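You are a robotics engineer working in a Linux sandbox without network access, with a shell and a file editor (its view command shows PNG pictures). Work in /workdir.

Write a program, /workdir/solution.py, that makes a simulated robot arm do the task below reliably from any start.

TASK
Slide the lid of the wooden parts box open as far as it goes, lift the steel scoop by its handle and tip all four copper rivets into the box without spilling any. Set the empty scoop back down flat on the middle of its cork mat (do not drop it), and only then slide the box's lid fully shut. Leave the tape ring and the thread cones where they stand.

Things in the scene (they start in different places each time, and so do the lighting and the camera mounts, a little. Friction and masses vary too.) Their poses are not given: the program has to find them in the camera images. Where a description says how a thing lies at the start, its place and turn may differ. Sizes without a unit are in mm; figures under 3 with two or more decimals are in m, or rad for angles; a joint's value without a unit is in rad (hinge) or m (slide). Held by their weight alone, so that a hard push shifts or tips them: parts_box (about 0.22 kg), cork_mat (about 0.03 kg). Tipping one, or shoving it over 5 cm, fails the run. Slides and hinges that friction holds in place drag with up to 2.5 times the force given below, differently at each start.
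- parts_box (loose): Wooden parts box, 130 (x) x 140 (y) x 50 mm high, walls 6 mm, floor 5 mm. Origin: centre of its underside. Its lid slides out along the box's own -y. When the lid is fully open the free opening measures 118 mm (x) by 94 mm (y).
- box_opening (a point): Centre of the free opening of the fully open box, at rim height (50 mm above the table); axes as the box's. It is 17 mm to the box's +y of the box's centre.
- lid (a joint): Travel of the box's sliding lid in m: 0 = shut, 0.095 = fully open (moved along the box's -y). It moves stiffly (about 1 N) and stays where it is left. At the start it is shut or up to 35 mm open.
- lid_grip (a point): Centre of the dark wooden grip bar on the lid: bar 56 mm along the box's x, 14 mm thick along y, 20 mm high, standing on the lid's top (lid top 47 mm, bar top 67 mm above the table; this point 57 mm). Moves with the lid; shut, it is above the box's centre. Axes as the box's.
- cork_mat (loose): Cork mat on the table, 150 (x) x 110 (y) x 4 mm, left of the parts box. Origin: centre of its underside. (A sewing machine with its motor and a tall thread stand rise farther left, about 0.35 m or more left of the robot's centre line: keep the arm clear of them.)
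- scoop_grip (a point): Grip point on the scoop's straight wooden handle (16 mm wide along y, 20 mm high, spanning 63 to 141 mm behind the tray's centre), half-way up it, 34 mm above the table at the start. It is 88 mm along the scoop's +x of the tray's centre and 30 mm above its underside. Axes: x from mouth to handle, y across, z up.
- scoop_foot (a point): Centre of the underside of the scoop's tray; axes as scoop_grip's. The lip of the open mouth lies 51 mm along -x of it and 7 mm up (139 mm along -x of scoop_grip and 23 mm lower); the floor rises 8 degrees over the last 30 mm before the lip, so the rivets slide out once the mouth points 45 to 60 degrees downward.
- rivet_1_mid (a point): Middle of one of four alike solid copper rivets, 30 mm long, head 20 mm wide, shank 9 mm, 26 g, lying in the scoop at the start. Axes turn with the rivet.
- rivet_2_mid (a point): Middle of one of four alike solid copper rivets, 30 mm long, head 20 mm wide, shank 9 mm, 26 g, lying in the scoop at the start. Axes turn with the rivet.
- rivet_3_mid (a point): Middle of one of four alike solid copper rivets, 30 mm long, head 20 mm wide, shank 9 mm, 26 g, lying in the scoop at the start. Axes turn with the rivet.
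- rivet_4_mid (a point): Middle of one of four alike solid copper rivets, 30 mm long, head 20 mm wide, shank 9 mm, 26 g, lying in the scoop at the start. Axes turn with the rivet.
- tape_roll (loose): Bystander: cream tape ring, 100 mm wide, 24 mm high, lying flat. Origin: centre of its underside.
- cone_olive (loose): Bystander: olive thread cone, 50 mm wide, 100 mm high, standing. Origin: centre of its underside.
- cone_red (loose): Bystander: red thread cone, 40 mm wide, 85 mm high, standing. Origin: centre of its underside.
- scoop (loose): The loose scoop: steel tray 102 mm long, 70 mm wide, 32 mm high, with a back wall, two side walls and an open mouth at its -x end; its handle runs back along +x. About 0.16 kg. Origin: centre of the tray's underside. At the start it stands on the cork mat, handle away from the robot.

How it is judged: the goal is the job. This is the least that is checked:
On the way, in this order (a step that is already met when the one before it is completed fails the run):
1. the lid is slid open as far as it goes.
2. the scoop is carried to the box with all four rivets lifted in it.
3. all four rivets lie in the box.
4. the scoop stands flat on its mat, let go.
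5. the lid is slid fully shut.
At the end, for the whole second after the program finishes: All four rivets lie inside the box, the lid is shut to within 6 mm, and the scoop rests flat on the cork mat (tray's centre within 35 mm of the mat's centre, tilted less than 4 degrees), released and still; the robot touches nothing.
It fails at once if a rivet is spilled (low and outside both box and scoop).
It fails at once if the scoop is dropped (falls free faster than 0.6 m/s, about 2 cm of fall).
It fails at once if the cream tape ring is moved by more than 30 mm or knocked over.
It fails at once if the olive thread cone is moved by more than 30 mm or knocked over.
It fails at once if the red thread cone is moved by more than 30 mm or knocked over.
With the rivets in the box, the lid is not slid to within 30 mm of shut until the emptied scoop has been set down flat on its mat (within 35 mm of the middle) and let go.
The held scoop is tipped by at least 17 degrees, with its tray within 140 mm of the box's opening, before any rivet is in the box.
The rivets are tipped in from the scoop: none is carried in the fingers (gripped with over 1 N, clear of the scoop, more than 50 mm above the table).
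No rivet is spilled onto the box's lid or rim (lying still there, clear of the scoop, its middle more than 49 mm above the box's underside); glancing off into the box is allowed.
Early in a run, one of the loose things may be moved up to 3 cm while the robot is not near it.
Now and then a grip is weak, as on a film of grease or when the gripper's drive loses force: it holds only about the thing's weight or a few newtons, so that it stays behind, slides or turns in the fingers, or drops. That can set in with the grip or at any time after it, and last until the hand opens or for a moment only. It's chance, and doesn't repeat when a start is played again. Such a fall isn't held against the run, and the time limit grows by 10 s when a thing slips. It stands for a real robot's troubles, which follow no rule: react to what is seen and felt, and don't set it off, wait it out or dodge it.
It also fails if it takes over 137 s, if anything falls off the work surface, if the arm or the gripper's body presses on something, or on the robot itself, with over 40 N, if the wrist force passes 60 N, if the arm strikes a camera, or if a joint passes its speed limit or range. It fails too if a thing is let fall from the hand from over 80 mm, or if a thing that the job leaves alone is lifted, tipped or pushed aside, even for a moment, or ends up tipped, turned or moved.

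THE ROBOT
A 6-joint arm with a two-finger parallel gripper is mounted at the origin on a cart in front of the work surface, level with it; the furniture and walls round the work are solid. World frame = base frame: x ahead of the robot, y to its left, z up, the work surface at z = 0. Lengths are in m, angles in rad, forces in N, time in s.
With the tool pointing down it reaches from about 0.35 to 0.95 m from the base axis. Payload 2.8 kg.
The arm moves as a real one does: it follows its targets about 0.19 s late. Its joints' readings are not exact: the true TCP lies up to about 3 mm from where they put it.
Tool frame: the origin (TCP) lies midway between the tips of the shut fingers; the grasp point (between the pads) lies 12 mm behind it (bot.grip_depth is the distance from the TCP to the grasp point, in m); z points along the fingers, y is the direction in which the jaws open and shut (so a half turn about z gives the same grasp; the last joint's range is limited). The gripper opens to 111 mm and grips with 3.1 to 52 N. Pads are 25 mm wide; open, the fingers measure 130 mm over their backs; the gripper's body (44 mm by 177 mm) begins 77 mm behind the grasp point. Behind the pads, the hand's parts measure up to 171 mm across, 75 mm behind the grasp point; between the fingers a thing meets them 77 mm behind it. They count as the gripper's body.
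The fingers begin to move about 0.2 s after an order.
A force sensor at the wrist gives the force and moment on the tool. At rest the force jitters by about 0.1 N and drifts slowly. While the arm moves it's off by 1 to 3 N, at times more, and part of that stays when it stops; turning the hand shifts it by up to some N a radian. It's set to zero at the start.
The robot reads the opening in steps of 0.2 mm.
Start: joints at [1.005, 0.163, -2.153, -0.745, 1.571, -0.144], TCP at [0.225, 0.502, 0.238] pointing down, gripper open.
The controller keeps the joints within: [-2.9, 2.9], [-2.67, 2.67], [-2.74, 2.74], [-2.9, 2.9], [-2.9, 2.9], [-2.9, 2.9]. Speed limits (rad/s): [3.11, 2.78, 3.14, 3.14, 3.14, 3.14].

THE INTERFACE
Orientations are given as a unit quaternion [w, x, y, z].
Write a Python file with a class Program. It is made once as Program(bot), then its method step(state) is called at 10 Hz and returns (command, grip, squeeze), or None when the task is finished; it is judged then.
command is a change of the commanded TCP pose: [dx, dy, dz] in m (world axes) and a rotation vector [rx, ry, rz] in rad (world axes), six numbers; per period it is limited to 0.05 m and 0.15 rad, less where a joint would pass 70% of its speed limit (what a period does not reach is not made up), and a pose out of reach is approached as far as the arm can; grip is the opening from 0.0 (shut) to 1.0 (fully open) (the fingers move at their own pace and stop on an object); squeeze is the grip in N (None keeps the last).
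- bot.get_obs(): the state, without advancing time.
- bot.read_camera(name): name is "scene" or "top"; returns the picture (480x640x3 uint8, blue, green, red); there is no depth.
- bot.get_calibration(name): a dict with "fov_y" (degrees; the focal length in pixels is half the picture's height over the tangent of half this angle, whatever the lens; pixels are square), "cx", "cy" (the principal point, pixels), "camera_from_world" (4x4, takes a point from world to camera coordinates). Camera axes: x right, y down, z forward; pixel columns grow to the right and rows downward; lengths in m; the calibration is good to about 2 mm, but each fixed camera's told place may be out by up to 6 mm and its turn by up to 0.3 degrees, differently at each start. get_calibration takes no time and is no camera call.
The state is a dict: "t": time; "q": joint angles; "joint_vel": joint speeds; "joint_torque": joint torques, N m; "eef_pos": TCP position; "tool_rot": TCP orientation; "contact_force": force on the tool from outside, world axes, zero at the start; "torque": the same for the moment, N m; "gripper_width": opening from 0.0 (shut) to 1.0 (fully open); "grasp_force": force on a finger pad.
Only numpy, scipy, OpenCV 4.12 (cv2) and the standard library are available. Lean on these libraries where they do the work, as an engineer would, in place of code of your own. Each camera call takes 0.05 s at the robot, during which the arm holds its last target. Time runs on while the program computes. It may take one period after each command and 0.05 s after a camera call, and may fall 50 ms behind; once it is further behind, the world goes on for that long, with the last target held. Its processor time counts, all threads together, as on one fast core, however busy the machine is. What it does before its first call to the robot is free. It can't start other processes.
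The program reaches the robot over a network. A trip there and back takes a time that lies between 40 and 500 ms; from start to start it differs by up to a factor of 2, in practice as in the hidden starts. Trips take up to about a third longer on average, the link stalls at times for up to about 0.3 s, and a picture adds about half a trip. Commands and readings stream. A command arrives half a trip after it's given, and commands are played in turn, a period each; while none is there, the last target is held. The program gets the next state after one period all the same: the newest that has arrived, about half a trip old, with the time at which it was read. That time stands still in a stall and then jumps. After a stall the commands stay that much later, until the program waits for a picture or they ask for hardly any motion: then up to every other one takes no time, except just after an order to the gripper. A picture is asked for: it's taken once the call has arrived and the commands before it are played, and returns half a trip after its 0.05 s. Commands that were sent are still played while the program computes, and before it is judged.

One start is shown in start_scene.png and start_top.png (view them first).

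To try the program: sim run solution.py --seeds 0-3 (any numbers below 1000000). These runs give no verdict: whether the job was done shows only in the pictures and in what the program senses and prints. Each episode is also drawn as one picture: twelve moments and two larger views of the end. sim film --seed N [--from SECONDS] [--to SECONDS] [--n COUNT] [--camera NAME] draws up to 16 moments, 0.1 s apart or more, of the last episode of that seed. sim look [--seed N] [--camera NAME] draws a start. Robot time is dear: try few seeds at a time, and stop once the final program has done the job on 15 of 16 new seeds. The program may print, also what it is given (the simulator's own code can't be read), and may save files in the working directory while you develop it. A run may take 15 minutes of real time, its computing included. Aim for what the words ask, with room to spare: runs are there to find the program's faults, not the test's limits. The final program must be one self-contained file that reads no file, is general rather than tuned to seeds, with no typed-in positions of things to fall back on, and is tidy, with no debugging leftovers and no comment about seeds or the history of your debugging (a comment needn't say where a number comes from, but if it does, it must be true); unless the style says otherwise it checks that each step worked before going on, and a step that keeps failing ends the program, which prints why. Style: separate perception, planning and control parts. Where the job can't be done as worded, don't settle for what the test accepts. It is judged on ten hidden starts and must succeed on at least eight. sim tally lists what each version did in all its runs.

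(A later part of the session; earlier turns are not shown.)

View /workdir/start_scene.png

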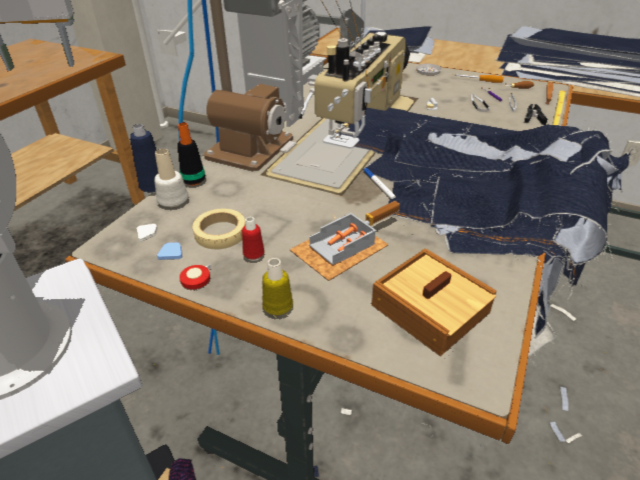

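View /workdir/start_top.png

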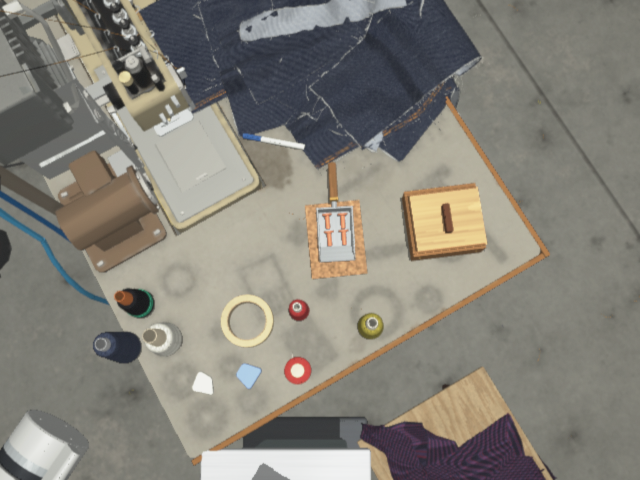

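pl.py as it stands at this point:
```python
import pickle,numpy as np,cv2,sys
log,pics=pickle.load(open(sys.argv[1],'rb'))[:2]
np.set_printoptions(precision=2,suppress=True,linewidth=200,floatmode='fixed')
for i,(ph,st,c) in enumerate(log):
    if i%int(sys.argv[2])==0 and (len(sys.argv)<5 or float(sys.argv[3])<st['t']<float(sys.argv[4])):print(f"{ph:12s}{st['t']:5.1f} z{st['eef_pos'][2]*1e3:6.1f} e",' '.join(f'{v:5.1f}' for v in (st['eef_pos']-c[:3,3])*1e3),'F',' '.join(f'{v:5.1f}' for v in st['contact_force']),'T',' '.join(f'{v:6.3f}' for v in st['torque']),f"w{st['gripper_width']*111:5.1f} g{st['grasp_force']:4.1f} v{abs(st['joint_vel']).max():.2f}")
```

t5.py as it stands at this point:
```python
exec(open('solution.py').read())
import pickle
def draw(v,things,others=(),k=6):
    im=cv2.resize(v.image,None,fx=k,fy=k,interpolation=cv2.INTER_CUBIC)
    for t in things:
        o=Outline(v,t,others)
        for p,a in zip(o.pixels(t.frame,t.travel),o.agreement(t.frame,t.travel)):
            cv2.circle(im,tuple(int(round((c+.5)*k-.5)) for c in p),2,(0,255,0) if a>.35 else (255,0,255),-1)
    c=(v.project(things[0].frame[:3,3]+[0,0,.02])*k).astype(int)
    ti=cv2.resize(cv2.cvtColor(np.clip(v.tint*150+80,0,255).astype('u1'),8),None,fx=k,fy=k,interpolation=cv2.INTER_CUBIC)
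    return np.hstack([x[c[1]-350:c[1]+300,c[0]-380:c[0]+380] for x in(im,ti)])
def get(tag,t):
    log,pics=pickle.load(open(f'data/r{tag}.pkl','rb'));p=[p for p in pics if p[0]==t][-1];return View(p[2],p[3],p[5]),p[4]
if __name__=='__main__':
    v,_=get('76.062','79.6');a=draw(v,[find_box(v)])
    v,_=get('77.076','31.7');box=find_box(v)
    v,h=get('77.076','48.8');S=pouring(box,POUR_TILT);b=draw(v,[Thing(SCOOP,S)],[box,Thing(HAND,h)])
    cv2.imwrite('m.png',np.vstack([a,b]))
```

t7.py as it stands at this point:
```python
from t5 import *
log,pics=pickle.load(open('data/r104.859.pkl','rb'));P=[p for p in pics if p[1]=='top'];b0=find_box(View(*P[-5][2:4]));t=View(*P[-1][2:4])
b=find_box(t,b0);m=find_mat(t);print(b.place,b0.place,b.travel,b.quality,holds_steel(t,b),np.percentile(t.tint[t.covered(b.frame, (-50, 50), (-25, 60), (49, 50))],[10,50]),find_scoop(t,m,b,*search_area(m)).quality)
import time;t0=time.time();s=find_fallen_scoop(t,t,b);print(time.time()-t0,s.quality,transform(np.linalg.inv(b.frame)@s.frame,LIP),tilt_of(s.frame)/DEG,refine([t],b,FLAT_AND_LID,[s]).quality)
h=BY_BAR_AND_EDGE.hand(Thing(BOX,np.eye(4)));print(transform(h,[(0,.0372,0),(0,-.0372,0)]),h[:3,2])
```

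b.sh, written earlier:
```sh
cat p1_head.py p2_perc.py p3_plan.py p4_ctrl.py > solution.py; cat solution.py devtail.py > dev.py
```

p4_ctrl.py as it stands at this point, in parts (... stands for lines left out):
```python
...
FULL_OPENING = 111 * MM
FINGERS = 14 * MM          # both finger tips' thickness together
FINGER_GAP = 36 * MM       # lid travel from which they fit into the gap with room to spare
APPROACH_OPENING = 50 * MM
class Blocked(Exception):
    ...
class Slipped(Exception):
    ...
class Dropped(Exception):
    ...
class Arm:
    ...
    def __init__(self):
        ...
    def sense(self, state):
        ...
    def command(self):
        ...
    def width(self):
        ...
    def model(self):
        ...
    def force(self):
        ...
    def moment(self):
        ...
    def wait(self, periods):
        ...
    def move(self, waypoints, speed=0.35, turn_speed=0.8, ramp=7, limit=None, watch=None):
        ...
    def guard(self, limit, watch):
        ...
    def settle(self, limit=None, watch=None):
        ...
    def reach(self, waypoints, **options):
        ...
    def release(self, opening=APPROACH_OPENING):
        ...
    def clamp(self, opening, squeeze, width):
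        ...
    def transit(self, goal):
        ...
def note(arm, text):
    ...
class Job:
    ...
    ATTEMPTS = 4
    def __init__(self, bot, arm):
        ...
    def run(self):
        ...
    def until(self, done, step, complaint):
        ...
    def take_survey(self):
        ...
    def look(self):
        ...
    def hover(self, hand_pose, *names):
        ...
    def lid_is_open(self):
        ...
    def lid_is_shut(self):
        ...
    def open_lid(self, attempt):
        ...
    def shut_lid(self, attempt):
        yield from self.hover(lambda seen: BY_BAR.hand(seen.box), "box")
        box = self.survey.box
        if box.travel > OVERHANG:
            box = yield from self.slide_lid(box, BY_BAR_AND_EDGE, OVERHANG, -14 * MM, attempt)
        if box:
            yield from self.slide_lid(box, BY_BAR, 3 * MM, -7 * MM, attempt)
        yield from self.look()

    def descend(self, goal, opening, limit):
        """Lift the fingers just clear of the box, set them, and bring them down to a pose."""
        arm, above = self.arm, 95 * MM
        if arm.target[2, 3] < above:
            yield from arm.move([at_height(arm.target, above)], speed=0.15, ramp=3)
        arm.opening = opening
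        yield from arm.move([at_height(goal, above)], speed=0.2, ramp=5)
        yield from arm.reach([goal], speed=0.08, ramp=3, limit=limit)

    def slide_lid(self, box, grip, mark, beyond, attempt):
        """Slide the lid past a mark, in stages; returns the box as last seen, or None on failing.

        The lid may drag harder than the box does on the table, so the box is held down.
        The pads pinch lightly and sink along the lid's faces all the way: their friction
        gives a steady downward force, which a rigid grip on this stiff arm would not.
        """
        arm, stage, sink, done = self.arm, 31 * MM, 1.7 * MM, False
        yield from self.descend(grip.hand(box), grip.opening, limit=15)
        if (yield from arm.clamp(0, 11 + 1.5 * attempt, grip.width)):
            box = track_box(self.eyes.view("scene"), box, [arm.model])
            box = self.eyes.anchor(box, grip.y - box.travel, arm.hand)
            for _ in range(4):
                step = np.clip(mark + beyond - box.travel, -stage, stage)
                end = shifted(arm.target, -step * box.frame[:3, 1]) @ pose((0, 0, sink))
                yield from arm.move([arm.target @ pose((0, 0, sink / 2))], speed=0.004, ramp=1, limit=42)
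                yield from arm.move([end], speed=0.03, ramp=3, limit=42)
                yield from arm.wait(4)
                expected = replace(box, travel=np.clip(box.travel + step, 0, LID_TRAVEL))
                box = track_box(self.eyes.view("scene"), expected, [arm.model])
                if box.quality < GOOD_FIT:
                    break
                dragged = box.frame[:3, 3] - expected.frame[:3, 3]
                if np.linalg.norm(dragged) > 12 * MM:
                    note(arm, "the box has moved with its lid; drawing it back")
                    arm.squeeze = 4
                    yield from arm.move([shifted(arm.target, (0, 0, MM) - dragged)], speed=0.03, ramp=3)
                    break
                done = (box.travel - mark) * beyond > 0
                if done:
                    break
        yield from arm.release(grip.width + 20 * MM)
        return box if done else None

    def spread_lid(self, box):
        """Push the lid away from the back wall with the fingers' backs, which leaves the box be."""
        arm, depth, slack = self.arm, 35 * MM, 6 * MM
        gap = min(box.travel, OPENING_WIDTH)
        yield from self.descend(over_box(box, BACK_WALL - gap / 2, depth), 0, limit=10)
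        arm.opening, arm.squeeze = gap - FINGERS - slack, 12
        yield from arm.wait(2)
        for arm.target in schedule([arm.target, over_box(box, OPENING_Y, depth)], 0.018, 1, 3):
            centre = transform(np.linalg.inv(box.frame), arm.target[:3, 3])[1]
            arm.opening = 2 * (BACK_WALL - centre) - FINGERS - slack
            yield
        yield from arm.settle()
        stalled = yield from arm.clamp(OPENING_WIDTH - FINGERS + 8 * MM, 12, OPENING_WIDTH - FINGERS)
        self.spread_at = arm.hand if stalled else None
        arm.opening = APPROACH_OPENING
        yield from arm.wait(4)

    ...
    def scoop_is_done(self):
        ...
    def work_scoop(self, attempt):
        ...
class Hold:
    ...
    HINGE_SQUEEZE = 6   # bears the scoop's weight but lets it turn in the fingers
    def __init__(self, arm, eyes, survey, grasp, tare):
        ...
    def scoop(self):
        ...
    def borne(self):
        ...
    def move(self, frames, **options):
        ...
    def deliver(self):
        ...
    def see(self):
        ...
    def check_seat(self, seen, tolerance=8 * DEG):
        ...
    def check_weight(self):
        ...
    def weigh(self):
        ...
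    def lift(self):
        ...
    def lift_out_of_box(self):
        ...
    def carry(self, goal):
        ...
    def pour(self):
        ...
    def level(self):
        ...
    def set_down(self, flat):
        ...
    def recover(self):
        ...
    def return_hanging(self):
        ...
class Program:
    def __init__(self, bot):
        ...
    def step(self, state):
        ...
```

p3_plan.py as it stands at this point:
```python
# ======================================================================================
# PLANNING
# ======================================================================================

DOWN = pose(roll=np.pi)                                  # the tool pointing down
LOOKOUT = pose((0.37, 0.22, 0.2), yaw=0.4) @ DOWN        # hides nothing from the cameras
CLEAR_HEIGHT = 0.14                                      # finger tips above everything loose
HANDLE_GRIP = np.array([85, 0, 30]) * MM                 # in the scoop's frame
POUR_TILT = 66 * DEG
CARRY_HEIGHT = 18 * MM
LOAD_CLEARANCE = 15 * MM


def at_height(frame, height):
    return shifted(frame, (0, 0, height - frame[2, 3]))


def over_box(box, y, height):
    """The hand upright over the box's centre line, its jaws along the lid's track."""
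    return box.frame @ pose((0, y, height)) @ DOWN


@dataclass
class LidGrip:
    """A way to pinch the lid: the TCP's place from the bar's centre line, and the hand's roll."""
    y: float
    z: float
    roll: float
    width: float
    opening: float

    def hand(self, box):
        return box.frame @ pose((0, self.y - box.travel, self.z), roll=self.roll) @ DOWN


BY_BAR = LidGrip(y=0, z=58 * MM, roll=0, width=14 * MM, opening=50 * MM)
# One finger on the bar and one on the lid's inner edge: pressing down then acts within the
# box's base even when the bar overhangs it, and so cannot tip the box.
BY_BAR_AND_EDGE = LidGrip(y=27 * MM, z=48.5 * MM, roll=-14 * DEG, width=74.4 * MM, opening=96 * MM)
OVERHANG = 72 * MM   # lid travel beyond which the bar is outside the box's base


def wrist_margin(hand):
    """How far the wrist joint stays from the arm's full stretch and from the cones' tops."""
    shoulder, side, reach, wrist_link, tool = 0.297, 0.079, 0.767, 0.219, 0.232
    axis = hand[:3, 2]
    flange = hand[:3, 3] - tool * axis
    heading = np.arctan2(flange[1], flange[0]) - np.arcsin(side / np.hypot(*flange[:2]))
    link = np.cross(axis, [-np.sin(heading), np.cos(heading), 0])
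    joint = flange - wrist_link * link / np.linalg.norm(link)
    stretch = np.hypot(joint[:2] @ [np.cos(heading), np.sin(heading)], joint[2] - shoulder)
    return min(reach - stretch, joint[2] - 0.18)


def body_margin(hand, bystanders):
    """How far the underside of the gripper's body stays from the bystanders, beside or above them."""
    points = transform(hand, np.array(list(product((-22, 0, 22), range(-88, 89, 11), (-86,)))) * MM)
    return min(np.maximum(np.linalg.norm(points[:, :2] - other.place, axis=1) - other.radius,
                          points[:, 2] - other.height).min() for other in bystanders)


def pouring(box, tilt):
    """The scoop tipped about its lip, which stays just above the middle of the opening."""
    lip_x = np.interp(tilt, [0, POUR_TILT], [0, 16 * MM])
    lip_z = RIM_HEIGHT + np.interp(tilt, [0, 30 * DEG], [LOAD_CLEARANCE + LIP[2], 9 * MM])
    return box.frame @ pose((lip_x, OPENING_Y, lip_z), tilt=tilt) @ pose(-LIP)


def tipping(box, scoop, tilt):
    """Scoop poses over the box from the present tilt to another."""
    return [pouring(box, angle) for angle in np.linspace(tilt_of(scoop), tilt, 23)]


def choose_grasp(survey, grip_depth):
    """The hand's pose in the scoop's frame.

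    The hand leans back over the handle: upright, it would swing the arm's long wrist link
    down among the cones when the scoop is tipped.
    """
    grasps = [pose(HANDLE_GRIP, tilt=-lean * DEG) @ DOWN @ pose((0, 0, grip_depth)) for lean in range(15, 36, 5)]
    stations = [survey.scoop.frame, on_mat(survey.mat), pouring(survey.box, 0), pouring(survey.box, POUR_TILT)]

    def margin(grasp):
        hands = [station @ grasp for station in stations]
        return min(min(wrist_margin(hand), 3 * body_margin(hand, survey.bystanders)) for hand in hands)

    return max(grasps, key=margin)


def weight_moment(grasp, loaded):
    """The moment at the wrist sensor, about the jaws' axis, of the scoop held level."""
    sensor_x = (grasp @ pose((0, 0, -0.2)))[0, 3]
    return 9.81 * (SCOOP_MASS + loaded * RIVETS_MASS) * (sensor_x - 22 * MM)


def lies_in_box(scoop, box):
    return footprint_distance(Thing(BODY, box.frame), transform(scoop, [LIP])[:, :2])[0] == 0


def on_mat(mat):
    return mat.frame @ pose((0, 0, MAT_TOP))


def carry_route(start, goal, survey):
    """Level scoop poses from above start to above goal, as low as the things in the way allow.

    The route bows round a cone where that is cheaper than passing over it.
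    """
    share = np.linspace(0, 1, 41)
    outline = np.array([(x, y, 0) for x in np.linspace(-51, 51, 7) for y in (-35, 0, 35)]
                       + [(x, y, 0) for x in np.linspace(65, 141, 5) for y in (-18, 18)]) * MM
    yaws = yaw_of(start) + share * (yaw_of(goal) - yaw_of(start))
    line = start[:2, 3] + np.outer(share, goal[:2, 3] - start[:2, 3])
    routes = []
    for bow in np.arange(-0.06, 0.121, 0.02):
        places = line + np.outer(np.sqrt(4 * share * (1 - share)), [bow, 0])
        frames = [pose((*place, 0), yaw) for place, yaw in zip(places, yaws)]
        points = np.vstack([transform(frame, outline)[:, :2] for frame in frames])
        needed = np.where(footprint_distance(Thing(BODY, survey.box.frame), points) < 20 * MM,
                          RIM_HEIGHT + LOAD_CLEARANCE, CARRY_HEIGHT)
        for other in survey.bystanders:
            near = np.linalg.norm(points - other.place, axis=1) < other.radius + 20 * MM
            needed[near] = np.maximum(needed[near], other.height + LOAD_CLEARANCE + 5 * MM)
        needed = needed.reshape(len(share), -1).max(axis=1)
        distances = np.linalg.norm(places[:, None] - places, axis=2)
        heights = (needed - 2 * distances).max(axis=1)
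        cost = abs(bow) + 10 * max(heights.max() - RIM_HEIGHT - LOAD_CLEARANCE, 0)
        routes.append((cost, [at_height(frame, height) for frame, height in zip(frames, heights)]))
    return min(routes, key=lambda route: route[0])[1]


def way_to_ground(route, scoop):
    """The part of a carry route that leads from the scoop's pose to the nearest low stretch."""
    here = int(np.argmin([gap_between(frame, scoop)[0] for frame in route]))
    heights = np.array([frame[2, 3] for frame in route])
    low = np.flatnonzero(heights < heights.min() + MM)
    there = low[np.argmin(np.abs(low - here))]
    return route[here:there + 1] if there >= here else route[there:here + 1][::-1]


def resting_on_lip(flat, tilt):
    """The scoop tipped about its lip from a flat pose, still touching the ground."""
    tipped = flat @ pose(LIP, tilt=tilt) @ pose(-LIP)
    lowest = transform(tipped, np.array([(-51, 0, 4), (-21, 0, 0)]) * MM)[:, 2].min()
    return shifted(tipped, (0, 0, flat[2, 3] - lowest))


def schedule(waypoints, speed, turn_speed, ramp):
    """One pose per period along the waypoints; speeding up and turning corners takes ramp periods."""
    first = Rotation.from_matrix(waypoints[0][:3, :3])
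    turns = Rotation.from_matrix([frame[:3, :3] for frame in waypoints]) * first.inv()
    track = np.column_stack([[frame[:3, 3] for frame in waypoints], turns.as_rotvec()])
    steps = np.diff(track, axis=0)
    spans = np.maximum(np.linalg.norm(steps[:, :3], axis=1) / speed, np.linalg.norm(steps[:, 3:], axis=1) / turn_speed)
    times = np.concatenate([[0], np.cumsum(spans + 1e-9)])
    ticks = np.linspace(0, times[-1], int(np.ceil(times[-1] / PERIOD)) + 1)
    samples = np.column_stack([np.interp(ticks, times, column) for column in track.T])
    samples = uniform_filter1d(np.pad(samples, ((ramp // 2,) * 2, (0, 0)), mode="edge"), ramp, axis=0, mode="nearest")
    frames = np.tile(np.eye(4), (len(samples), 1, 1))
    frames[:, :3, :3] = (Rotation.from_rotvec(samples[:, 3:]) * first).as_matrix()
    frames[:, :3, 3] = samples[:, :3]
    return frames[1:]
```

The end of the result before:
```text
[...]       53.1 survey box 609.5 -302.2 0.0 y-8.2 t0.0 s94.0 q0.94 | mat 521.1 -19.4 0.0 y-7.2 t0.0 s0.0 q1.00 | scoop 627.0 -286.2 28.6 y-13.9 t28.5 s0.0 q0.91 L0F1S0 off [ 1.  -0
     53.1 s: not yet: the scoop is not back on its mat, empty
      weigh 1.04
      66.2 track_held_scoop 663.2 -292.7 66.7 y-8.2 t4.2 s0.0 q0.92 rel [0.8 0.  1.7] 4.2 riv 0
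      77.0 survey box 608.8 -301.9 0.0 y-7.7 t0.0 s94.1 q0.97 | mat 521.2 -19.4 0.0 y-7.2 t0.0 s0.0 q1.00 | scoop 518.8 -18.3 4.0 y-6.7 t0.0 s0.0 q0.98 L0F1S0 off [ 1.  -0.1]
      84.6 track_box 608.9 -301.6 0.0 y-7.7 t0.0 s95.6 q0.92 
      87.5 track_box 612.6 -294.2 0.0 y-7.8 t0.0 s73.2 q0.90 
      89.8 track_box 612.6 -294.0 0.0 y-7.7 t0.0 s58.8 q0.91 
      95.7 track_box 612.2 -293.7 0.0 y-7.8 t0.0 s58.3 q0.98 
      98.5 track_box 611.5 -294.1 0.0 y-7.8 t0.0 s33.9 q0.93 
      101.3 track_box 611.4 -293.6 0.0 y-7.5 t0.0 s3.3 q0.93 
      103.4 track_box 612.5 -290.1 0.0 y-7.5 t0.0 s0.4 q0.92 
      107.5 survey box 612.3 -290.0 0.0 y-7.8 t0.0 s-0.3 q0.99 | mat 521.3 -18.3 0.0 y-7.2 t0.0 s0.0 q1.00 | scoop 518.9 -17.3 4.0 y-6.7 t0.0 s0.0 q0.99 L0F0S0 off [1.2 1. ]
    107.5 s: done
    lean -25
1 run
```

```bash
cd /workdir; python3 pl.py data/r48.155.pkl 2 65.5 70.5;echo; python3 pl.py data/r48.155.pkl 2 81 85; echo; python3 pl.py data/r48.155.pkl 2 11 14.5; echo; python3 pl.py data/r104.859.pkl 2 85 89; cat > t7.py <<'E'
from t5 import *
z=lambda v,r,c:cv2.resize(v.image[r:r+130,c:c+150],None,fx=6,fy=6,interpolation=cv2.INTER_CUBIC)
a=np.hstack([z(get('48.155',t)[0],250,290) for t in('66.1','84.0')])
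b=np.hstack([z(get('48.155',t)[0],200,375) for t in('58.5','89.3')])
cv2.imwrite('m.png',np.vstack([a,b]))
E
python3 t7.py
```

View /workdir/m.png

```text
slide.clamp  65.5 z  49.7 e   0.4   0.2   1.2 F  -0.0   0.2  -0.3 T  0.158  0.053  0.003 w 95.9 g 0.0 v0.00
slide.clamp  65.8 z  48.9 e   0.2   0.5   0.4 F   0.0   0.3  -0.1 T  0.165  0.056  0.005 w 95.9 g 0.0 v0.00
slide.clamp  66.0 z  48.8 e   0.1   0.5   0.3 F   0.0   0.2  -0.3 T  0.157  0.039 -0.020 w 78.7 g 0.0 v0.00
shut_.slide  66.1 z  48.9 e   0.1   0.5   0.7 F   0.2   0.6   3.0 T  0.101  0.002  0.018 w 73.8 g11.0 v0.00
shut_.slide  67.2 z  48.9 e   0.1   0.7   1.2 F  -0.1   0.6   2.9 T  0.119  0.010  0.009 w 73.8 g11.0 v0.00
shut_.slide  67.4 z  48.9 e   0.8  -2.1   1.3 F   0.2   0.8   2.8 T  0.116  0.024  0.010 w 73.8 g11.0 v0.00
shut_.slide  67.6 z  48.9 e   2.1  -7.5   1.5 F   0.1   0.6   2.7 T  0.116  0.000  0.006 w 73.8 g11.0 v0.00
shut_.slide  67.8 z  48.9 e   3.5 -13.0   1.6 F  -0.5   0.7   0.4 T  0.262  0.131 -0.007 w 73.8 g11.0 v0.01
shut_.slide  68.0 z  48.8 e   5.3 -18.8   1.7 F  -1.2   1.2   4.8 T  0.324  0.301  0.007 w 73.8 g11.0 v0.01
shut_.slide  68.2 z  49.4 e   8.0 -23.0   2.4 F  -0.2  -0.7  -1.7 T  0.180  0.096  0.025 w 73.8 g11.0 v0.05
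shut_.slide  68.4 z  48.8 e   6.5 -20.4   2.0 F   1.4  -2.2   6.9 T -0.199 -0.050  0.010 w 73.8 g11.0 v0.06
slide.wait   68.6 z  48.7 e   5.4 -16.5   1.8 F   0.2  -1.6   9.2 T -0.464 -0.077 -0.001 w 74.1 g11.0 v0.06
slide.wait   68.8 z  48.7 e   4.3 -11.8   1.8 F   0.0  -2.6  11.0 T -0.668 -0.096 -0.014 w 74.1 g11.0 v0.06
shut_.slide  69.0 z  48.6 e   2.8  -5.4   1.7 F  -0.4  -2.8  12.8 T -0.841 -0.046 -0.050 w 74.1 g11.0 v0.05
shut_.slide  70.0 z  48.6 e   0.9   4.1   1.4 F  -0.6  -2.7  14.6 T -0.968 -0.027 -0.073 w 74.1 g11.0 v0.00
shut_.slide  70.3 z  48.6 e  -0.1   9.7   0.9 F  -0.6  -2.7  14.4 T -0.958 -0.036 -0.070 w 74.1 g11.0 v0.00
shut_.slide  70.4 z  48.3 e  -0.7  12.8   0.5 F   0.9  -0.9   3.2 T -0.212 -0.192  0.022 w 74.3 g 4.0 v0.01

slide.clamp  81.1 z  48.8 e   0.1   0.5   0.3 F   0.1   0.1  -0.1 T  0.153  0.042 -0.005 w 95.9 g 0.0 v0.00
slide.clamp  81.2 z  48.9 e   0.1   0.4   0.4 F  -0.2  -0.1   0.1 T  0.151  0.046 -0.012 w 83.6 g 0.0 v0.00
shut_.slide  81.5 z  48.9 e   0.1   0.4   0.7 F  -0.2   1.1   3.4 T  0.188  0.065 -0.002 w 73.8 g12.5 v0.00
shut_.slide  82.5 z  48.9 e   0.1   0.6   1.2 F  -0.1   1.2   3.5 T  0.187  0.045 -0.004 w 73.8 g12.5 v0.00
shut_.slide  82.7 z  48.9 e   0.7  -2.2   1.3 F  -0.1   1.1   3.6 T  0.198  0.052  0.003 w 73.8 g12.5 v0.00
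shut_.slide  82.9 z  48.9 e   2.1  -7.7   1.5 F  -0.2   1.4   3.6 T  0.199  0.047 -0.005 w 73.8 g12.5 v0.00
shut_.slide  83.1 z  48.9 e   3.5 -13.2   1.7 F  -0.9   1.4   1.6 T  0.269  0.140 -0.021 w 73.8 g12.5 v0.01
shut_.slide  83.3 z  48.9 e   5.4 -19.1   1.9 F  -1.7   1.2   6.0 T  0.283  0.339 -0.008 w 73.8 g12.5 v0.02
shut_.slide  83.5 z  49.4 e   7.6 -20.2   2.6 F   0.4  -0.7  -0.9 T  0.188  0.081  0.016 w 73.8 g12.5 v0.05
slide.wait   83.7 z  48.9 e   5.3 -14.3   2.1 F   0.5  -1.2   3.0 T  0.047  0.010 -0.013 w 73.8 g12.5 v0.07
slide.wait   84.0 z  48.9 e   3.5  -8.6   2.0 F   0.2  -2.6   7.3 T -0.214 -0.028  0.012 w 73.8 g12.5 v0.05
shut_.slide  85.0 z  48.9 e   1.2   1.8   1.9 F   0.9  -2.3   8.2 T -0.246 -0.073  0.022 w 73.8 g12.5 v0.00

slide.clamp  11.0 z  58.3 e   0.2   0.6   0.3 F   0.1   0.6   0.1 T -0.008  0.014  0.004 w 23.4 g 0.0 v0.00
open_.slide  11.2 z  58.3 e   0.2   0.6   0.6 F   0.4   0.3  -0.1 T -0.022 -0.012 -0.009 w 13.9 g11.0 v0.00
open_.slide  12.4 z  58.2 e   0.1   0.5   1.1 F   0.3   0.5   0.2 T  0.056 -0.040 -0.008 w 13.9 g11.0 v0.00
open_.slide  12.6 z  58.3 e  -0.6   3.3   1.2 F   0.6   0.9   0.3 T  0.065 -0.070 -0.023 w 13.9 g11.0 v0.00
open_.slide  12.8 z  58.3 e  -2.0   8.9   1.6 F   0.5   0.5   0.3 T  0.056 -0.070 -0.001 w 13.9 g11.0 v0.00
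open_.slide  13.0 z  58.3 e  -3.3  14.4   1.8 F   0.0   0.3  -1.5 T -0.004  0.030 -0.001 w 13.9 g11.0 v0.02
open_.slide  13.2 z  58.2 e  -3.6  16.9   1.9 F  -2.0   2.1  11.1 T  0.366  0.419  0.007 w 13.9 g11.0 v0.02
slide.wait   13.3 z  58.1 e  -4.0  16.1   1.8 F   2.6   3.3  18.9 T  0.653 -0.475 -0.046 w 13.9 g11.0 v0.02
slide.wait   13.6 z  58.1 e  -2.8  10.0   1.8 F  -1.4   2.9  10.9 T  0.556  0.235 -0.006 w 13.9 g11.0 v0.06

shut_.slide  85.7 z  48.7 e   0.1   0.6   1.0 F   0.2  -0.3   1.8 T  0.094 -0.037  0.008 w 73.8 g11.0 v0.00
shut_.slide  85.9 z  48.6 e  -0.3  -2.2   1.0 F   0.2  -0.2   2.2 T  0.094 -0.018  0.009 w 73.8 g11.0 v0.00
shut_.slide  86.1 z  48.6 e  -1.1  -7.7   1.2 F   0.4  -0.0   2.2 T  0.100 -0.024  0.038 w 73.8 g11.0 v0.00
shut_.slide  86.3 z  48.7 e  -1.8 -13.3   1.4 F  -0.5   0.3   0.3 T  0.305  0.083  0.031 w 73.8 g11.0 v0.01
shut_.slide  86.5 z  48.6 e  -2.3 -18.9   1.5 F  -1.4  -1.5   4.1 T -0.185  0.315  0.049 w 73.8 g11.0 v0.02
shut_.slide  86.7 z  48.6 e  -1.9 -22.5   1.6 F  -1.1  -1.6   2.9 T -0.187  0.180  0.028 w 73.8 g11.0 v0.03
shut_.slide  86.9 z  48.5 e  -0.3 -21.7   1.6 F   1.0  -1.8  10.1 T -0.445 -0.121  0.082 w 73.8 g11.0 v0.05
slide.wait   87.1 z  48.1 e   0.3 -18.3   1.3 F  -3.2  -2.0  19.2 T -1.012  0.739 -0.167 w 74.1 g11.0 v0.04
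slide.wait   87.3 z  48.2 e   1.2 -12.6   1.4 F  -2.9  -1.5  17.8 T -0.976  0.636 -0.123 w 74.1 g11.0 v0.04
shut_.slide  87.5 z  48.2 e   2.0  -6.8   1.6 F  -3.9  -1.7  19.5 T -0.985  0.832 -0.178 w 74.1 g11.0 v0.04
shut_.slide  88.5 z  48.2 e   2.7  -1.9   2.1 F  -4.2  -1.4  19.7 T -1.090  0.839 -0.237 w 74.1 g11.0 v0.00
shut_.slide  88.7 z  48.2 e   2.3  -4.4   2.3 F  -4.0  -1.2  19.8 T -1.087  0.844 -0.243 w 74.1 g11.0 v0.00
shut_.slide  89.0 z  48.1 e   1.6  -9.3   2.5 F  -3.9  -1.4  19.7 T -1.079  0.840 -0.231 w 74.1 g11.0 v0.00
```

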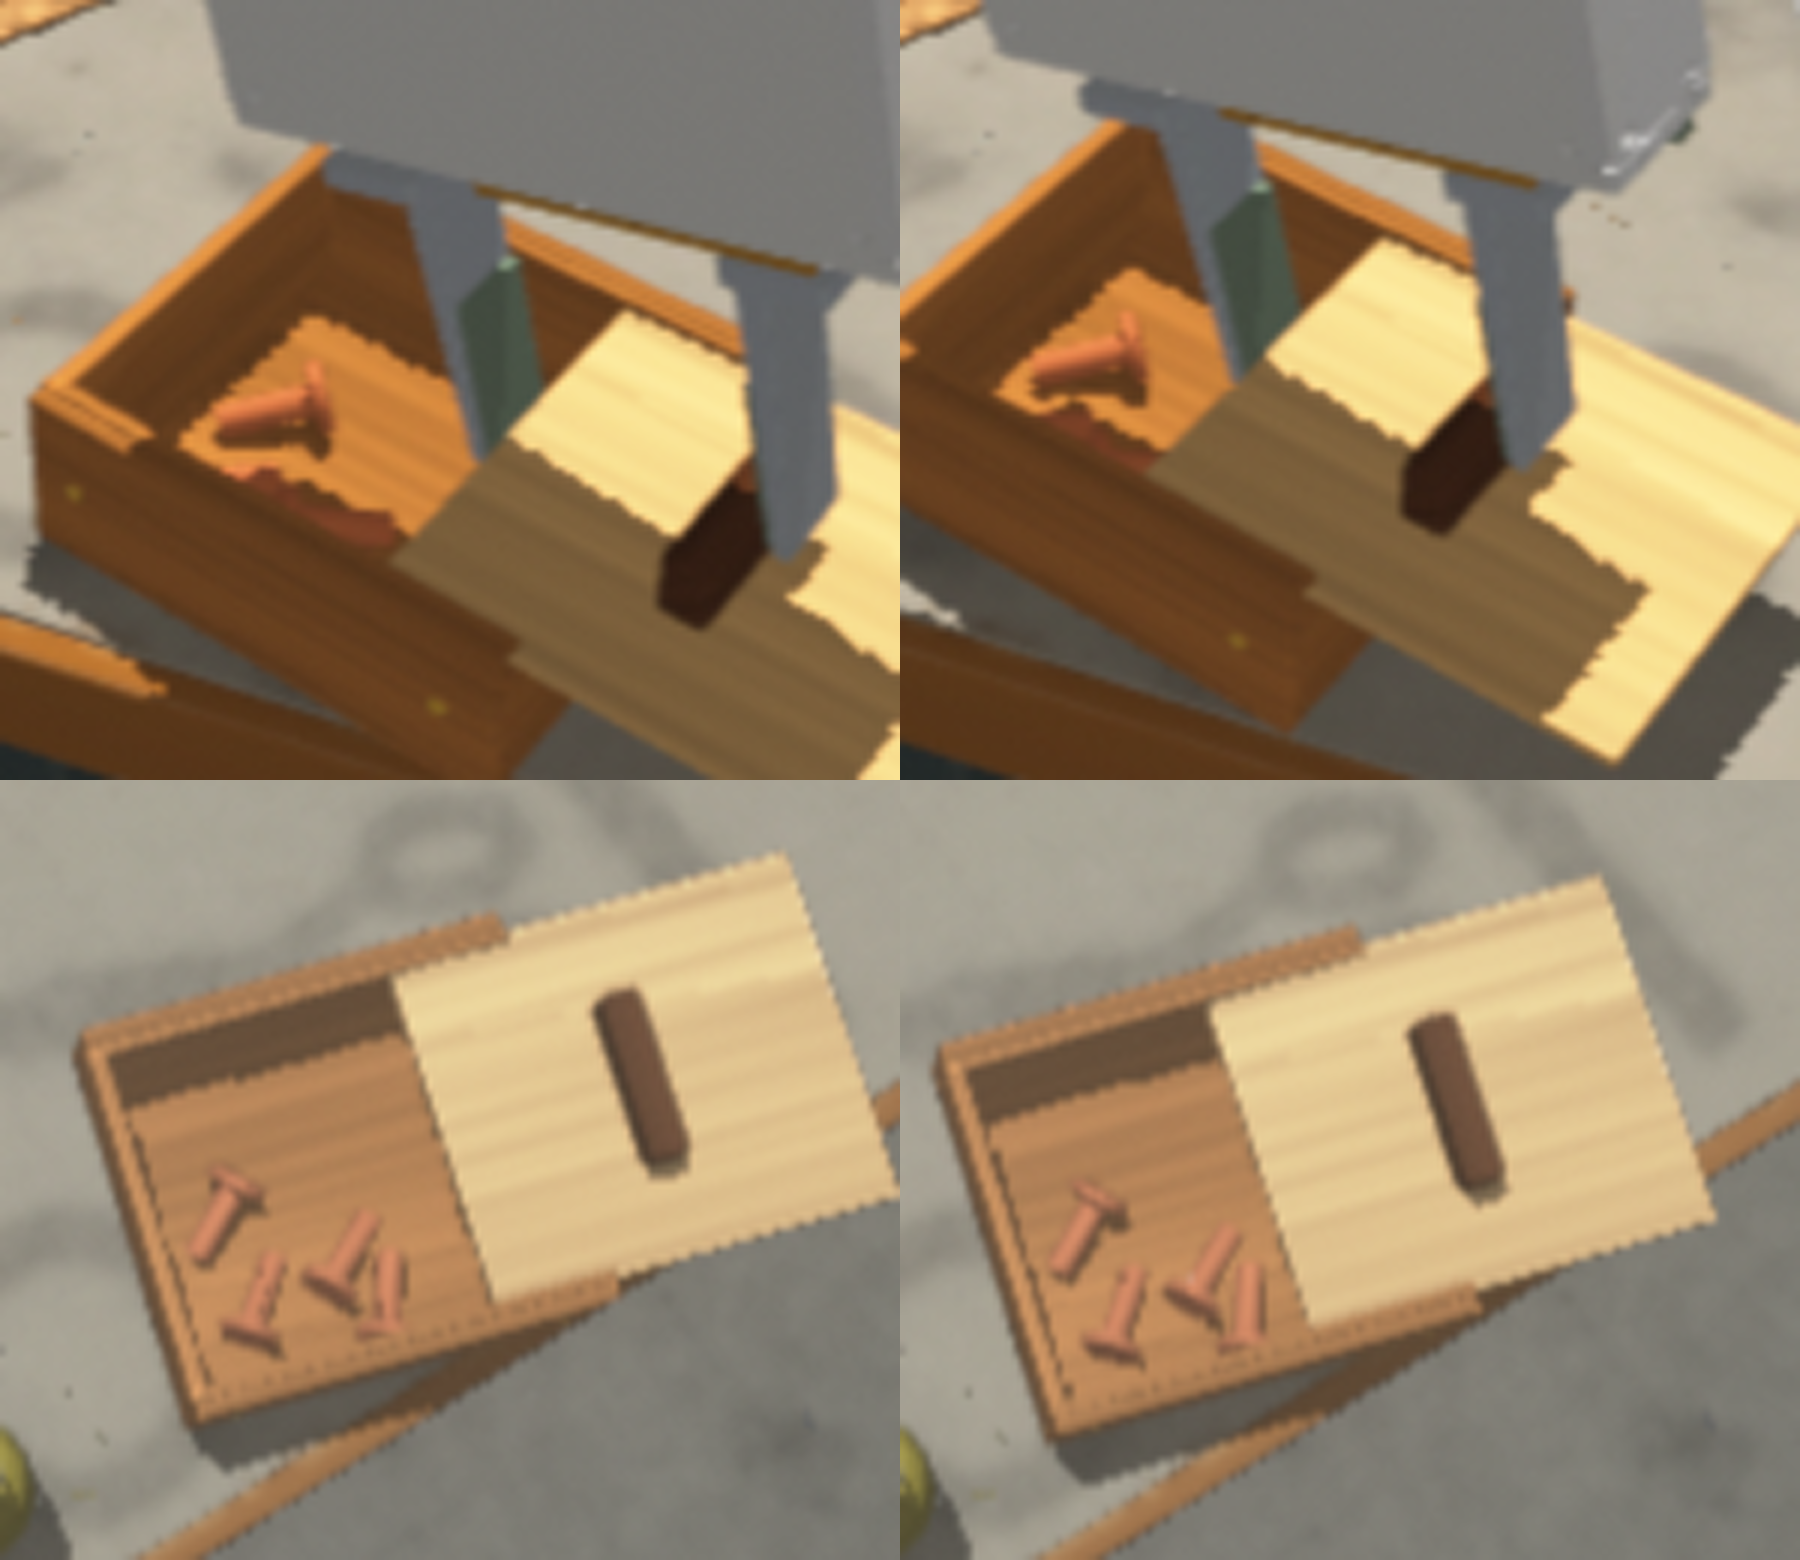

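```bash
cd /workdir; python3 - <<'E'
def rep(s,a,b):
    assert a in s,a
    return s.replace(a,b)
s=open('p4_ctrl.py').read()
s=rep(s,'''        arm, stage, sink, done = self.arm, 31 * MM, 1.7 * MM, False
        yield from self.descend(grip.hand(box), grip.opening, limit=15)
''','''        arm, done = self.arm, False
        start, forward = grip.hand(box), -np.sign(beyond) * box.frame[:3, 1]
        # Arriving along the track takes up the joints' slack before anything is gripped.
        yield from self.descend(shifted(start, -10 * MM * forward), grip.opening, limit=15)
        yield from arm.reach([start], speed=0.03, ramp=3, limit=15)
''')
s=rep(s,'''            for _ in range(4):
                step = np.clip(mark + beyond - box.travel, -stage, stage)
                end = shifted(arm.target, -step * box.frame[:3, 1]) @ pose((0, 0, sink))
                yield from arm.move([arm.target @ pose((0, 0, sink / 2))], speed=0.004, ramp=1, limit=42)
                yield from arm.move([end], speed=0.03, ramp=3, limit=42)
''','''            yield from arm.move([arm.target @ pose((0, 0, 2 * MM))], speed=0.005, ramp=1, limit=42)
            for sink in np.array([3, 1.5, 1.2, 1]) * MM:
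                step = np.clip(mark + beyond - box.travel, -31 * MM, 31 * MM)
                path = [shifted(arm.target, share * abs(step) * forward) @ pose((0, 0, depth * sink))
                        for share, depth in ((0.35, 0.6), (1, 1))]
                yield from arm.move(path, speed=0.027, ramp=3, limit=42)
''')
s=rep(s,"shifted(arm.target, (0, 0, MM) - dragged)","shifted(arm.target, (0, 0, MM) - dragged - 5 * MM * forward)")
s=rep(s,"""        yield from arm.move([at_height(goal, above)], speed=0.2, ramp=5)
        yield from arm.reach([goal], speed=0.08, ramp=3, limit=limit)""","""        yield from arm.move([at_height(goal, above)], speed=0.2, ramp=5)
        yield from arm.move([goal], speed=0.08, ramp=3, limit=limit)""")
s=rep(s,"""depth), 0, limit=10)
""","""depth), 0, limit=10)
        yield from arm.settle(limit=10)
""")
s=rep(s,"BY_BAR_AND_EDGE, OVERHANG, -14 * MM","BY_BAR_AND_EDGE, OVERHANG + 3 * MM, -14 * MM")
open('p4_ctrl.py','w').write(s)
s=open('p3_plan.py').read()
s=rep(s,"z=58 * MM","z=59.5 * MM").replace("opening=96 * MM","opening=108 * MM").replace("y=27 * MM, z=48.5 * MM","y=27.2 * MM, z=49.2 * MM")
open('p3_plan.py','w').write(s)
E
sh b.sh; sim run dev.py --seeds 102,6 > o.txt;  grep -vE "printed|drawn|held|weigh" o.txt | cut -c1-120; python3 pl.py data/r48.155.pkl 3 64 86 | grep -E "slide|shut"
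```

```text
seed 102: ran (91.77 s, 1.81 s of it while the program computed)
  peaks (forces smoothed over 0.04 s; joint_speed as a share of its limit): {'wrist_N': 23.38, 'joint_speed': 0.34}
    tag 48.155
      0.0 track_box 485.9 -250.3 0.0 y13.9 t0.0 s28.8 q1.00 
      4.0 survey box 466.8 -251.9 0.0 y13.8 t0.0 s28.3 q0.94 | mat 514.9 20.3 0.0 y-4.2 t0.0 s0.0 q1.00 | scoop 515.9 28
      12.1 track_box 466.8 -250.1 0.0 y13.8 t0.0 s28.7 q0.96 
      14.8 track_box 467.9 -251.6 0.0 y14.0 t0.0 s47.8 q0.93 
      25.8 survey box 466.4 -251.4 0.0 y14.1 t0.0 s94.2 q0.93 | mat 515.1 19.3 0.0 y-4.2 t0.0 s0.0 q1.00 | scoop 516.2 2
      25.8 survey box 466.4 -251.6 0.0 y14.1 t0.0 s94.2 q0.93 | mat 515.2 19.1 0.0 y-4.2 t0.0 s0.0 q1.00 | scoop 516.2 2
      57.7 survey box 465.8 -251.6 0.0 y14.3 t0.0 s94.1 q0.93 | mat 515.2 19.1 0.0 y-4.2 t0.0 s0.0 q1.00 | scoop 515.3 2
      66.0 track_box 466.2 -250.9 0.0 y14.0 t0.0 s95.2 q0.93 
      69.1 track_box 465.9 -243.4 0.0 y14.0 t0.0 s75.2 q0.90 
      71.2 track_box 465.9 -243.6 0.0 y14.0 t0.0 s61.9 q0.89 
      77.6 track_box 465.6 -243.1 0.0 y14.0 t0.0 s61.8 q0.97 
      80.7 track_box 466.3 -240.4 0.0 y14.3 t0.0 s35.4 q0.95 
      83.4 track_box 466.1 -239.4 0.0 y14.7 t0.0 s4.6 q0.96 
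      85.3 track_box 465.5 -235.3 0.0 y14.6 t0.0 s0.8 q0.98 
      89.2 survey box 465.3 -235.9 0.0 y14.3 t0.0 s-0.3 q0.93 | mat 515.1 19.5 0.0 y-4.2 t0.0 s0.0 q1.00 | scoop 515.2 2
     89.2 s: done
    lean -35
seed 6: ran (96.86 s, 2.09 s of it while the program computed)
  peaks (forces smoothed over 0.04 s; joint_speed as a share of its limit): {'wrist_N': 26.56, 'joint_speed': 0.33}
    tag 104.859
      0.0 track_box 587.4 -298.0 0.0 y-8.6 t0.0 s30.5 q1.00 
      4.0 survey box 585.9 -301.6 0.0 y-8.7 t0.0 s28.8 q0.99 | mat 521.8 -15.7 0.0 y-7.2 t0.0 s0.0 q1.00 | scoop 514.8 -
      7.3 s: something seems to have been moved
      10.3 survey box 609.5 -304.1 0.0 y-8.7 t0.0 s28.9 q0.99 | mat 521.7 -15.7 0.0 y-7.2 t0.0 s0.0 q1.00 | scoop 514.8 
      18.5 track_box 610.2 -299.6 0.0 y-8.3 t0.0 s30.1 q0.99 
      21.1 track_box 610.5 -302.9 0.0 y-8.2 t0.0 s47.3 q0.97 
      32.2 survey box 609.8 -301.7 0.0 y-8.1 t0.0 s94.1 q0.97 | mat 521.3 -18.6 0.0 y-7.2 t0.0 s0.0 q1.00 | scoop 514.4 
      32.2 survey box 609.7 -302.4 0.0 y-8.1 t0.0 s94.1 q0.97 | mat 521.2 -19.3 0.0 y-7.2 t0.0 s0.0 q1.00 | scoop 514.3 
      64.2 survey box 609.6 -302.4 0.0 y-8.0 t0.0 s94.1 q0.97 | mat 521.2 -19.3 0.0 y-7.2 t0.0 s0.0 q1.00 | scoop 521.7 
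      72.6 track_box 609.7 -302.4 0.0 y-8.0 t0.0 s95.4 q0.93 
      75.8 track_box 612.1 -297.6 0.0 y-7.9 t0.0 s69.9 q0.90 
      82.3 track_box 611.8 -297.3 0.0 y-8.0 t0.0 s69.2 q0.94 
      85.4 track_box 614.1 -292.9 0.0 y-7.3 t0.0 s44.4 q0.96 
      88.0 track_box 614.0 -292.5 0.0 y-7.1 t0.0 s13.3 q0.96 
      90.2 track_box 614.5 -288.4 0.0 y-7.2 t0.0 s0.5 q0.96 
      94.2 survey box 614.4 -288.5 0.0 y-7.6 t0.0 s-0.2 q0.99 | mat 521.4 -18.2 0.0 y-7.2 t0.0 s0.0 q1.00 | scoop 521.9 
     94.2 s: done
    lean -25
2 run
slide.clamp  64.8 z  49.8 e   0.9  -0.3   0.6 F   0.2  -0.1   0.2 T  0.153  0.046  0.009 w108.1 g 0.0 v0.02
slide.clamp  65.0 z  49.5 e   0.3   0.3   0.3 F  -0.0  -0.2   0.0 T  0.147  0.042 -0.005 w108.1 g 0.0 v0.00
slide.clamp  65.4 z  49.4 e   0.1   0.4   0.2 F   0.0   0.2  -0.1 T  0.152  0.030 -0.003 w108.1 g 0.0 v0.00
slide.clamp  65.7 z  49.4 e   0.1   0.4   0.2 F   0.1   0.2   0.1 T  0.158  0.052  0.009 w 90.6 g 0.0 v0.00
shut_.slide  66.0 z  49.4 e   0.0   0.5   0.6 F   0.1   0.5   2.6 T  0.156  0.020  0.004 w 73.8 g11.0 v0.00
shut_.slide  67.2 z  49.4 e  -0.0   0.8   1.8 F   0.3   0.6   2.6 T  0.146  0.019  0.016 w 73.8 g11.0 v0.00
shut_.slide  67.5 z  49.4 e   0.6  -1.6   2.6 F   0.1   0.4   2.8 T  0.152  0.031  0.012 w 73.8 g11.0 v0.00
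shut_.slide  67.7 z  49.5 e   2.5  -8.9   3.8 F  -0.4   0.4  -0.9 T  0.333  0.135 -0.003 w 73.8 g11.0 v0.00
shut_.slide  68.0 z  49.7 e   4.7 -16.5   4.6 F   0.4  -0.6  -0.8 T  0.281  0.087  0.001 w 73.8 g11.0 v0.02
shut_.slide  68.4 z  49.2 e   6.7 -19.7   4.6 F   1.2  -2.6   8.2 T -0.338 -0.023 -0.005 w 74.1 g11.0 v0.06
shut_.slide  68.7 z  49.1 e   6.5 -18.3   4.7 F  -0.1  -2.3  11.7 T -0.666  0.044 -0.008 w 74.1 g11.0 v0.05
slide.wait   68.9 z  49.0 e   5.0 -12.3   4.7 F   0.1  -2.4  13.1 T -0.884  0.026 -0.060 w 74.1 g11.0 v0.05
shut_.slide  70.0 z  48.9 e   3.1  -4.8   4.9 F  -1.8  -3.0  15.8 T -1.161  0.144 -0.154 w 74.1 g11.0 v0.00
shut_.slide  70.4 z  48.9 e   4.9 -11.4   5.7 F  -1.9  -3.0  15.7 T -1.181  0.158 -0.159 w 74.1 g11.0 v0.00
shut_.slide  70.7 z  48.9 e   6.0 -16.0   6.0 F  -1.4  -3.3  16.0 T -1.197  0.121 -0.053 w 74.1 g11.0 v0.02
slide.wait   71.0 z  48.7 e   4.9 -11.5   5.9 F  -2.1  -3.8  20.2 T -1.595  0.228 -0.227 w 74.1 g11.0 v0.05
slide.relea  72.2 z  48.5 e   3.0  -3.4   5.6 F  -3.8  -3.5  22.7 T -1.825  0.331 -0.262 w 74.1 g11.0 v0.00
slide.relea  72.5 z  48.5 e   3.0  -3.4   5.6 F  -3.8  -3.4  22.9 T -1.817  0.316 -0.252 w 74.1 g11.0 v0.00
slide.relea  72.8 z  47.9 e   2.6  -2.8   5.0 F  -0.0  -0.8   1.8 T  0.064  0.001  0.007 w 76.1 g 0.0 v0.03
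slide.desce  73.1 z  44.5 e   0.8  -0.2 -11.4 F   0.0  -0.0  -0.3 T  0.175  0.064 -0.002 w 94.2 g 0.0 v0.02
slide.desce  73.4 z  43.7 e   0.4   0.3 -47.0 F   0.2  -0.2   0.3 T  0.149  0.039  0.011 w 94.4 g 0.0 v0.00
slide.desce  73.7 z  41.7 e  -3.5   7.8 -53.3 F  -0.2   0.2  -1.0 T  0.165  0.044  0.002 w 94.4 g 0.0 v0.15
slide.desce  74.0 z  67.6 e  -8.8  28.5 -27.4 F   1.5   0.4   0.4 T  0.140  0.040  0.007 w 94.4 g 0.0 v0.43
slide.desce  74.3 z  92.9 e -11.6  41.5  -2.1 F  -0.5   0.3   0.5 T  0.113  0.024 -0.007 w 94.2 g 0.0 v0.30
slide.desce  74.6 z  89.6 e  -9.3  34.1   8.8 F  -1.1  -0.5  -0.1 T  0.115  0.032 -0.017 w 63.9 g 0.0 v0.83
slide.desce  74.9 z  91.8 e  -2.9  14.0  29.9 F  -0.7   0.4  -0.3 T  0.011  0.005  0.007 w 50.0 g 0.0 v0.53
slide.reach  75.2 z  93.4 e   0.9   2.0  33.9 F  -0.7   0.2   1.0 T -0.025  0.001  0.013 w 50.0 g 0.0 v0.04
slide.reach  75.5 z  71.4 e   1.6  -7.3  11.9 F   0.1   0.8  -0.2 T -0.002  0.002 -0.007 w 50.0 g 0.0 v0.21
slide.clamp  76.4 z  58.2 e  -0.6  -1.3  -1.3 F  -0.4  -0.0  -0.0 T  0.005  0.014  0.012 w 50.0 g 0.0 v0.03
slide.clamp  76.7 z  59.8 e   0.2   0.2   0.3 F  -0.3  -0.1   0.0 T -0.001  0.002  0.022 w 50.0 g 0.0 v0.01
slide.clamp  77.0 z  60.0 e   0.2   0.3   0.5 F  -0.2   0.2   0.0 T  0.000 -0.008  0.011 w 50.0 g 0.0 v0.00
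slide.clamp  77.3 z  60.1 e   0.3   0.4   0.6 F  -0.3  -0.2  -0.2 T  0.009  0.024  0.000 w 35.6 g 0.0 v0.00
shut_.slide  77.6 z  60.0 e   0.2   0.4   0.9 F   0.1   0.0  -0.4 T -0.058 -0.034 -0.006 w 13.9 g11.0 v0.00
shut_.slide  78.8 z  60.0 e   0.2   0.4   2.1 F   0.1  -0.2  -0.4 T -0.032 -0.032 -0.007 w 13.9 g11.0 v0.00
shut_.slide  79.1 z  60.1 e   0.8  -2.1   3.0 F   0.3  -0.2  -0.6 T -0.056 -0.024 -0.004 w 13.9 g11.0 v0.00
shut_.slide  79.4 z  60.5 e   3.1  -9.8   4.6 F  -0.6  -0.1  -2.3 T  0.009  0.043 -0.003 w 13.9 g11.0 v0.02
shut_.slide  79.7 z  61.3 e   5.6 -17.9   6.0 F   0.3  -0.5  -1.6 T -0.098 -0.044  0.021 w 13.9 g11.0 v0.03
shut_.slide  79.9 z  60.0 e   7.1 -22.3   5.2 F   0.5  -2.3   9.1 T -0.483  0.016  0.042 w 13.9 g11.0 v0.06
shut_.slide  80.3 z  59.0 e   7.0 -19.2   4.5 F  -0.0  -2.5  17.4 T -0.568 -0.039  0.077 w 13.9 g11.0 v0.06
slide.wait   80.6 z  57.4 e   5.1 -12.0   2.9 F   2.1  -2.9  16.8 T -0.507 -0.279  0.084 w 13.9 g11.0 v0.06
shut_.slide  81.7 z  55.1 e   2.6  -3.4   0.8 F   1.2  -2.4  18.4 T -0.451 -0.222  0.102 w 13.9 g11.0 v0.00
shut_.slide  82.0 z  55.1 e   4.5 -10.9   1.4 F   1.1  -2.3  18.2 T -0.476 -0.231  0.104 w 13.9 g11.0 v0.00
shut_.slide  82.3 z  55.1 e   6.2 -17.9   1.7 F   1.3  -1.9  18.7 T -0.451 -0.339  0.118 w 13.9 g11.0 v0.03
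shut_.slide  82.6 z  54.2 e   6.8 -21.3   1.0 F   1.2  -2.5  18.0 T -0.489 -0.305  0.094 w 13.9 g11.0 v0.04
shut_.slide  82.9 z  53.0 e   5.9 -18.2   0.0 F   0.7  -1.9  17.8 T -0.517 -0.182  0.112 w 13.9 g11.0 v0.05
slide.wait   83.2 z  53.0 e   4.2 -11.6  -0.0 F  -0.3  -2.8  17.8 T -0.562 -0.011  0.108 w 13.9 g11.0 v0.05
shut_.slide  84.4 z  52.7 e   2.0  -2.6   0.2 F  -0.8  -2.7  18.1 T -0.557  0.080  0.112 w 13.9 g11.0 v0.00
shut_.slide  84.7 z  52.7 e   3.4  -8.2   0.9 F  -0.7  -2.4  18.4 T -0.541  0.089  0.110 w 13.9 g11.0 v0.00
slide.wait   85.0 z  52.7 e   3.4  -8.7   0.9 F   1.1  -2.1  16.3 T -0.462 -0.286  0.145 w 13.9 g11.0 v0.03
slide.relea  85.3 z  52.5 e   2.5  -4.1   0.7 F   0.6  -4.5  17.2 T -0.805 -0.130  0.015 w 13.9 g11.0 v0.04
```

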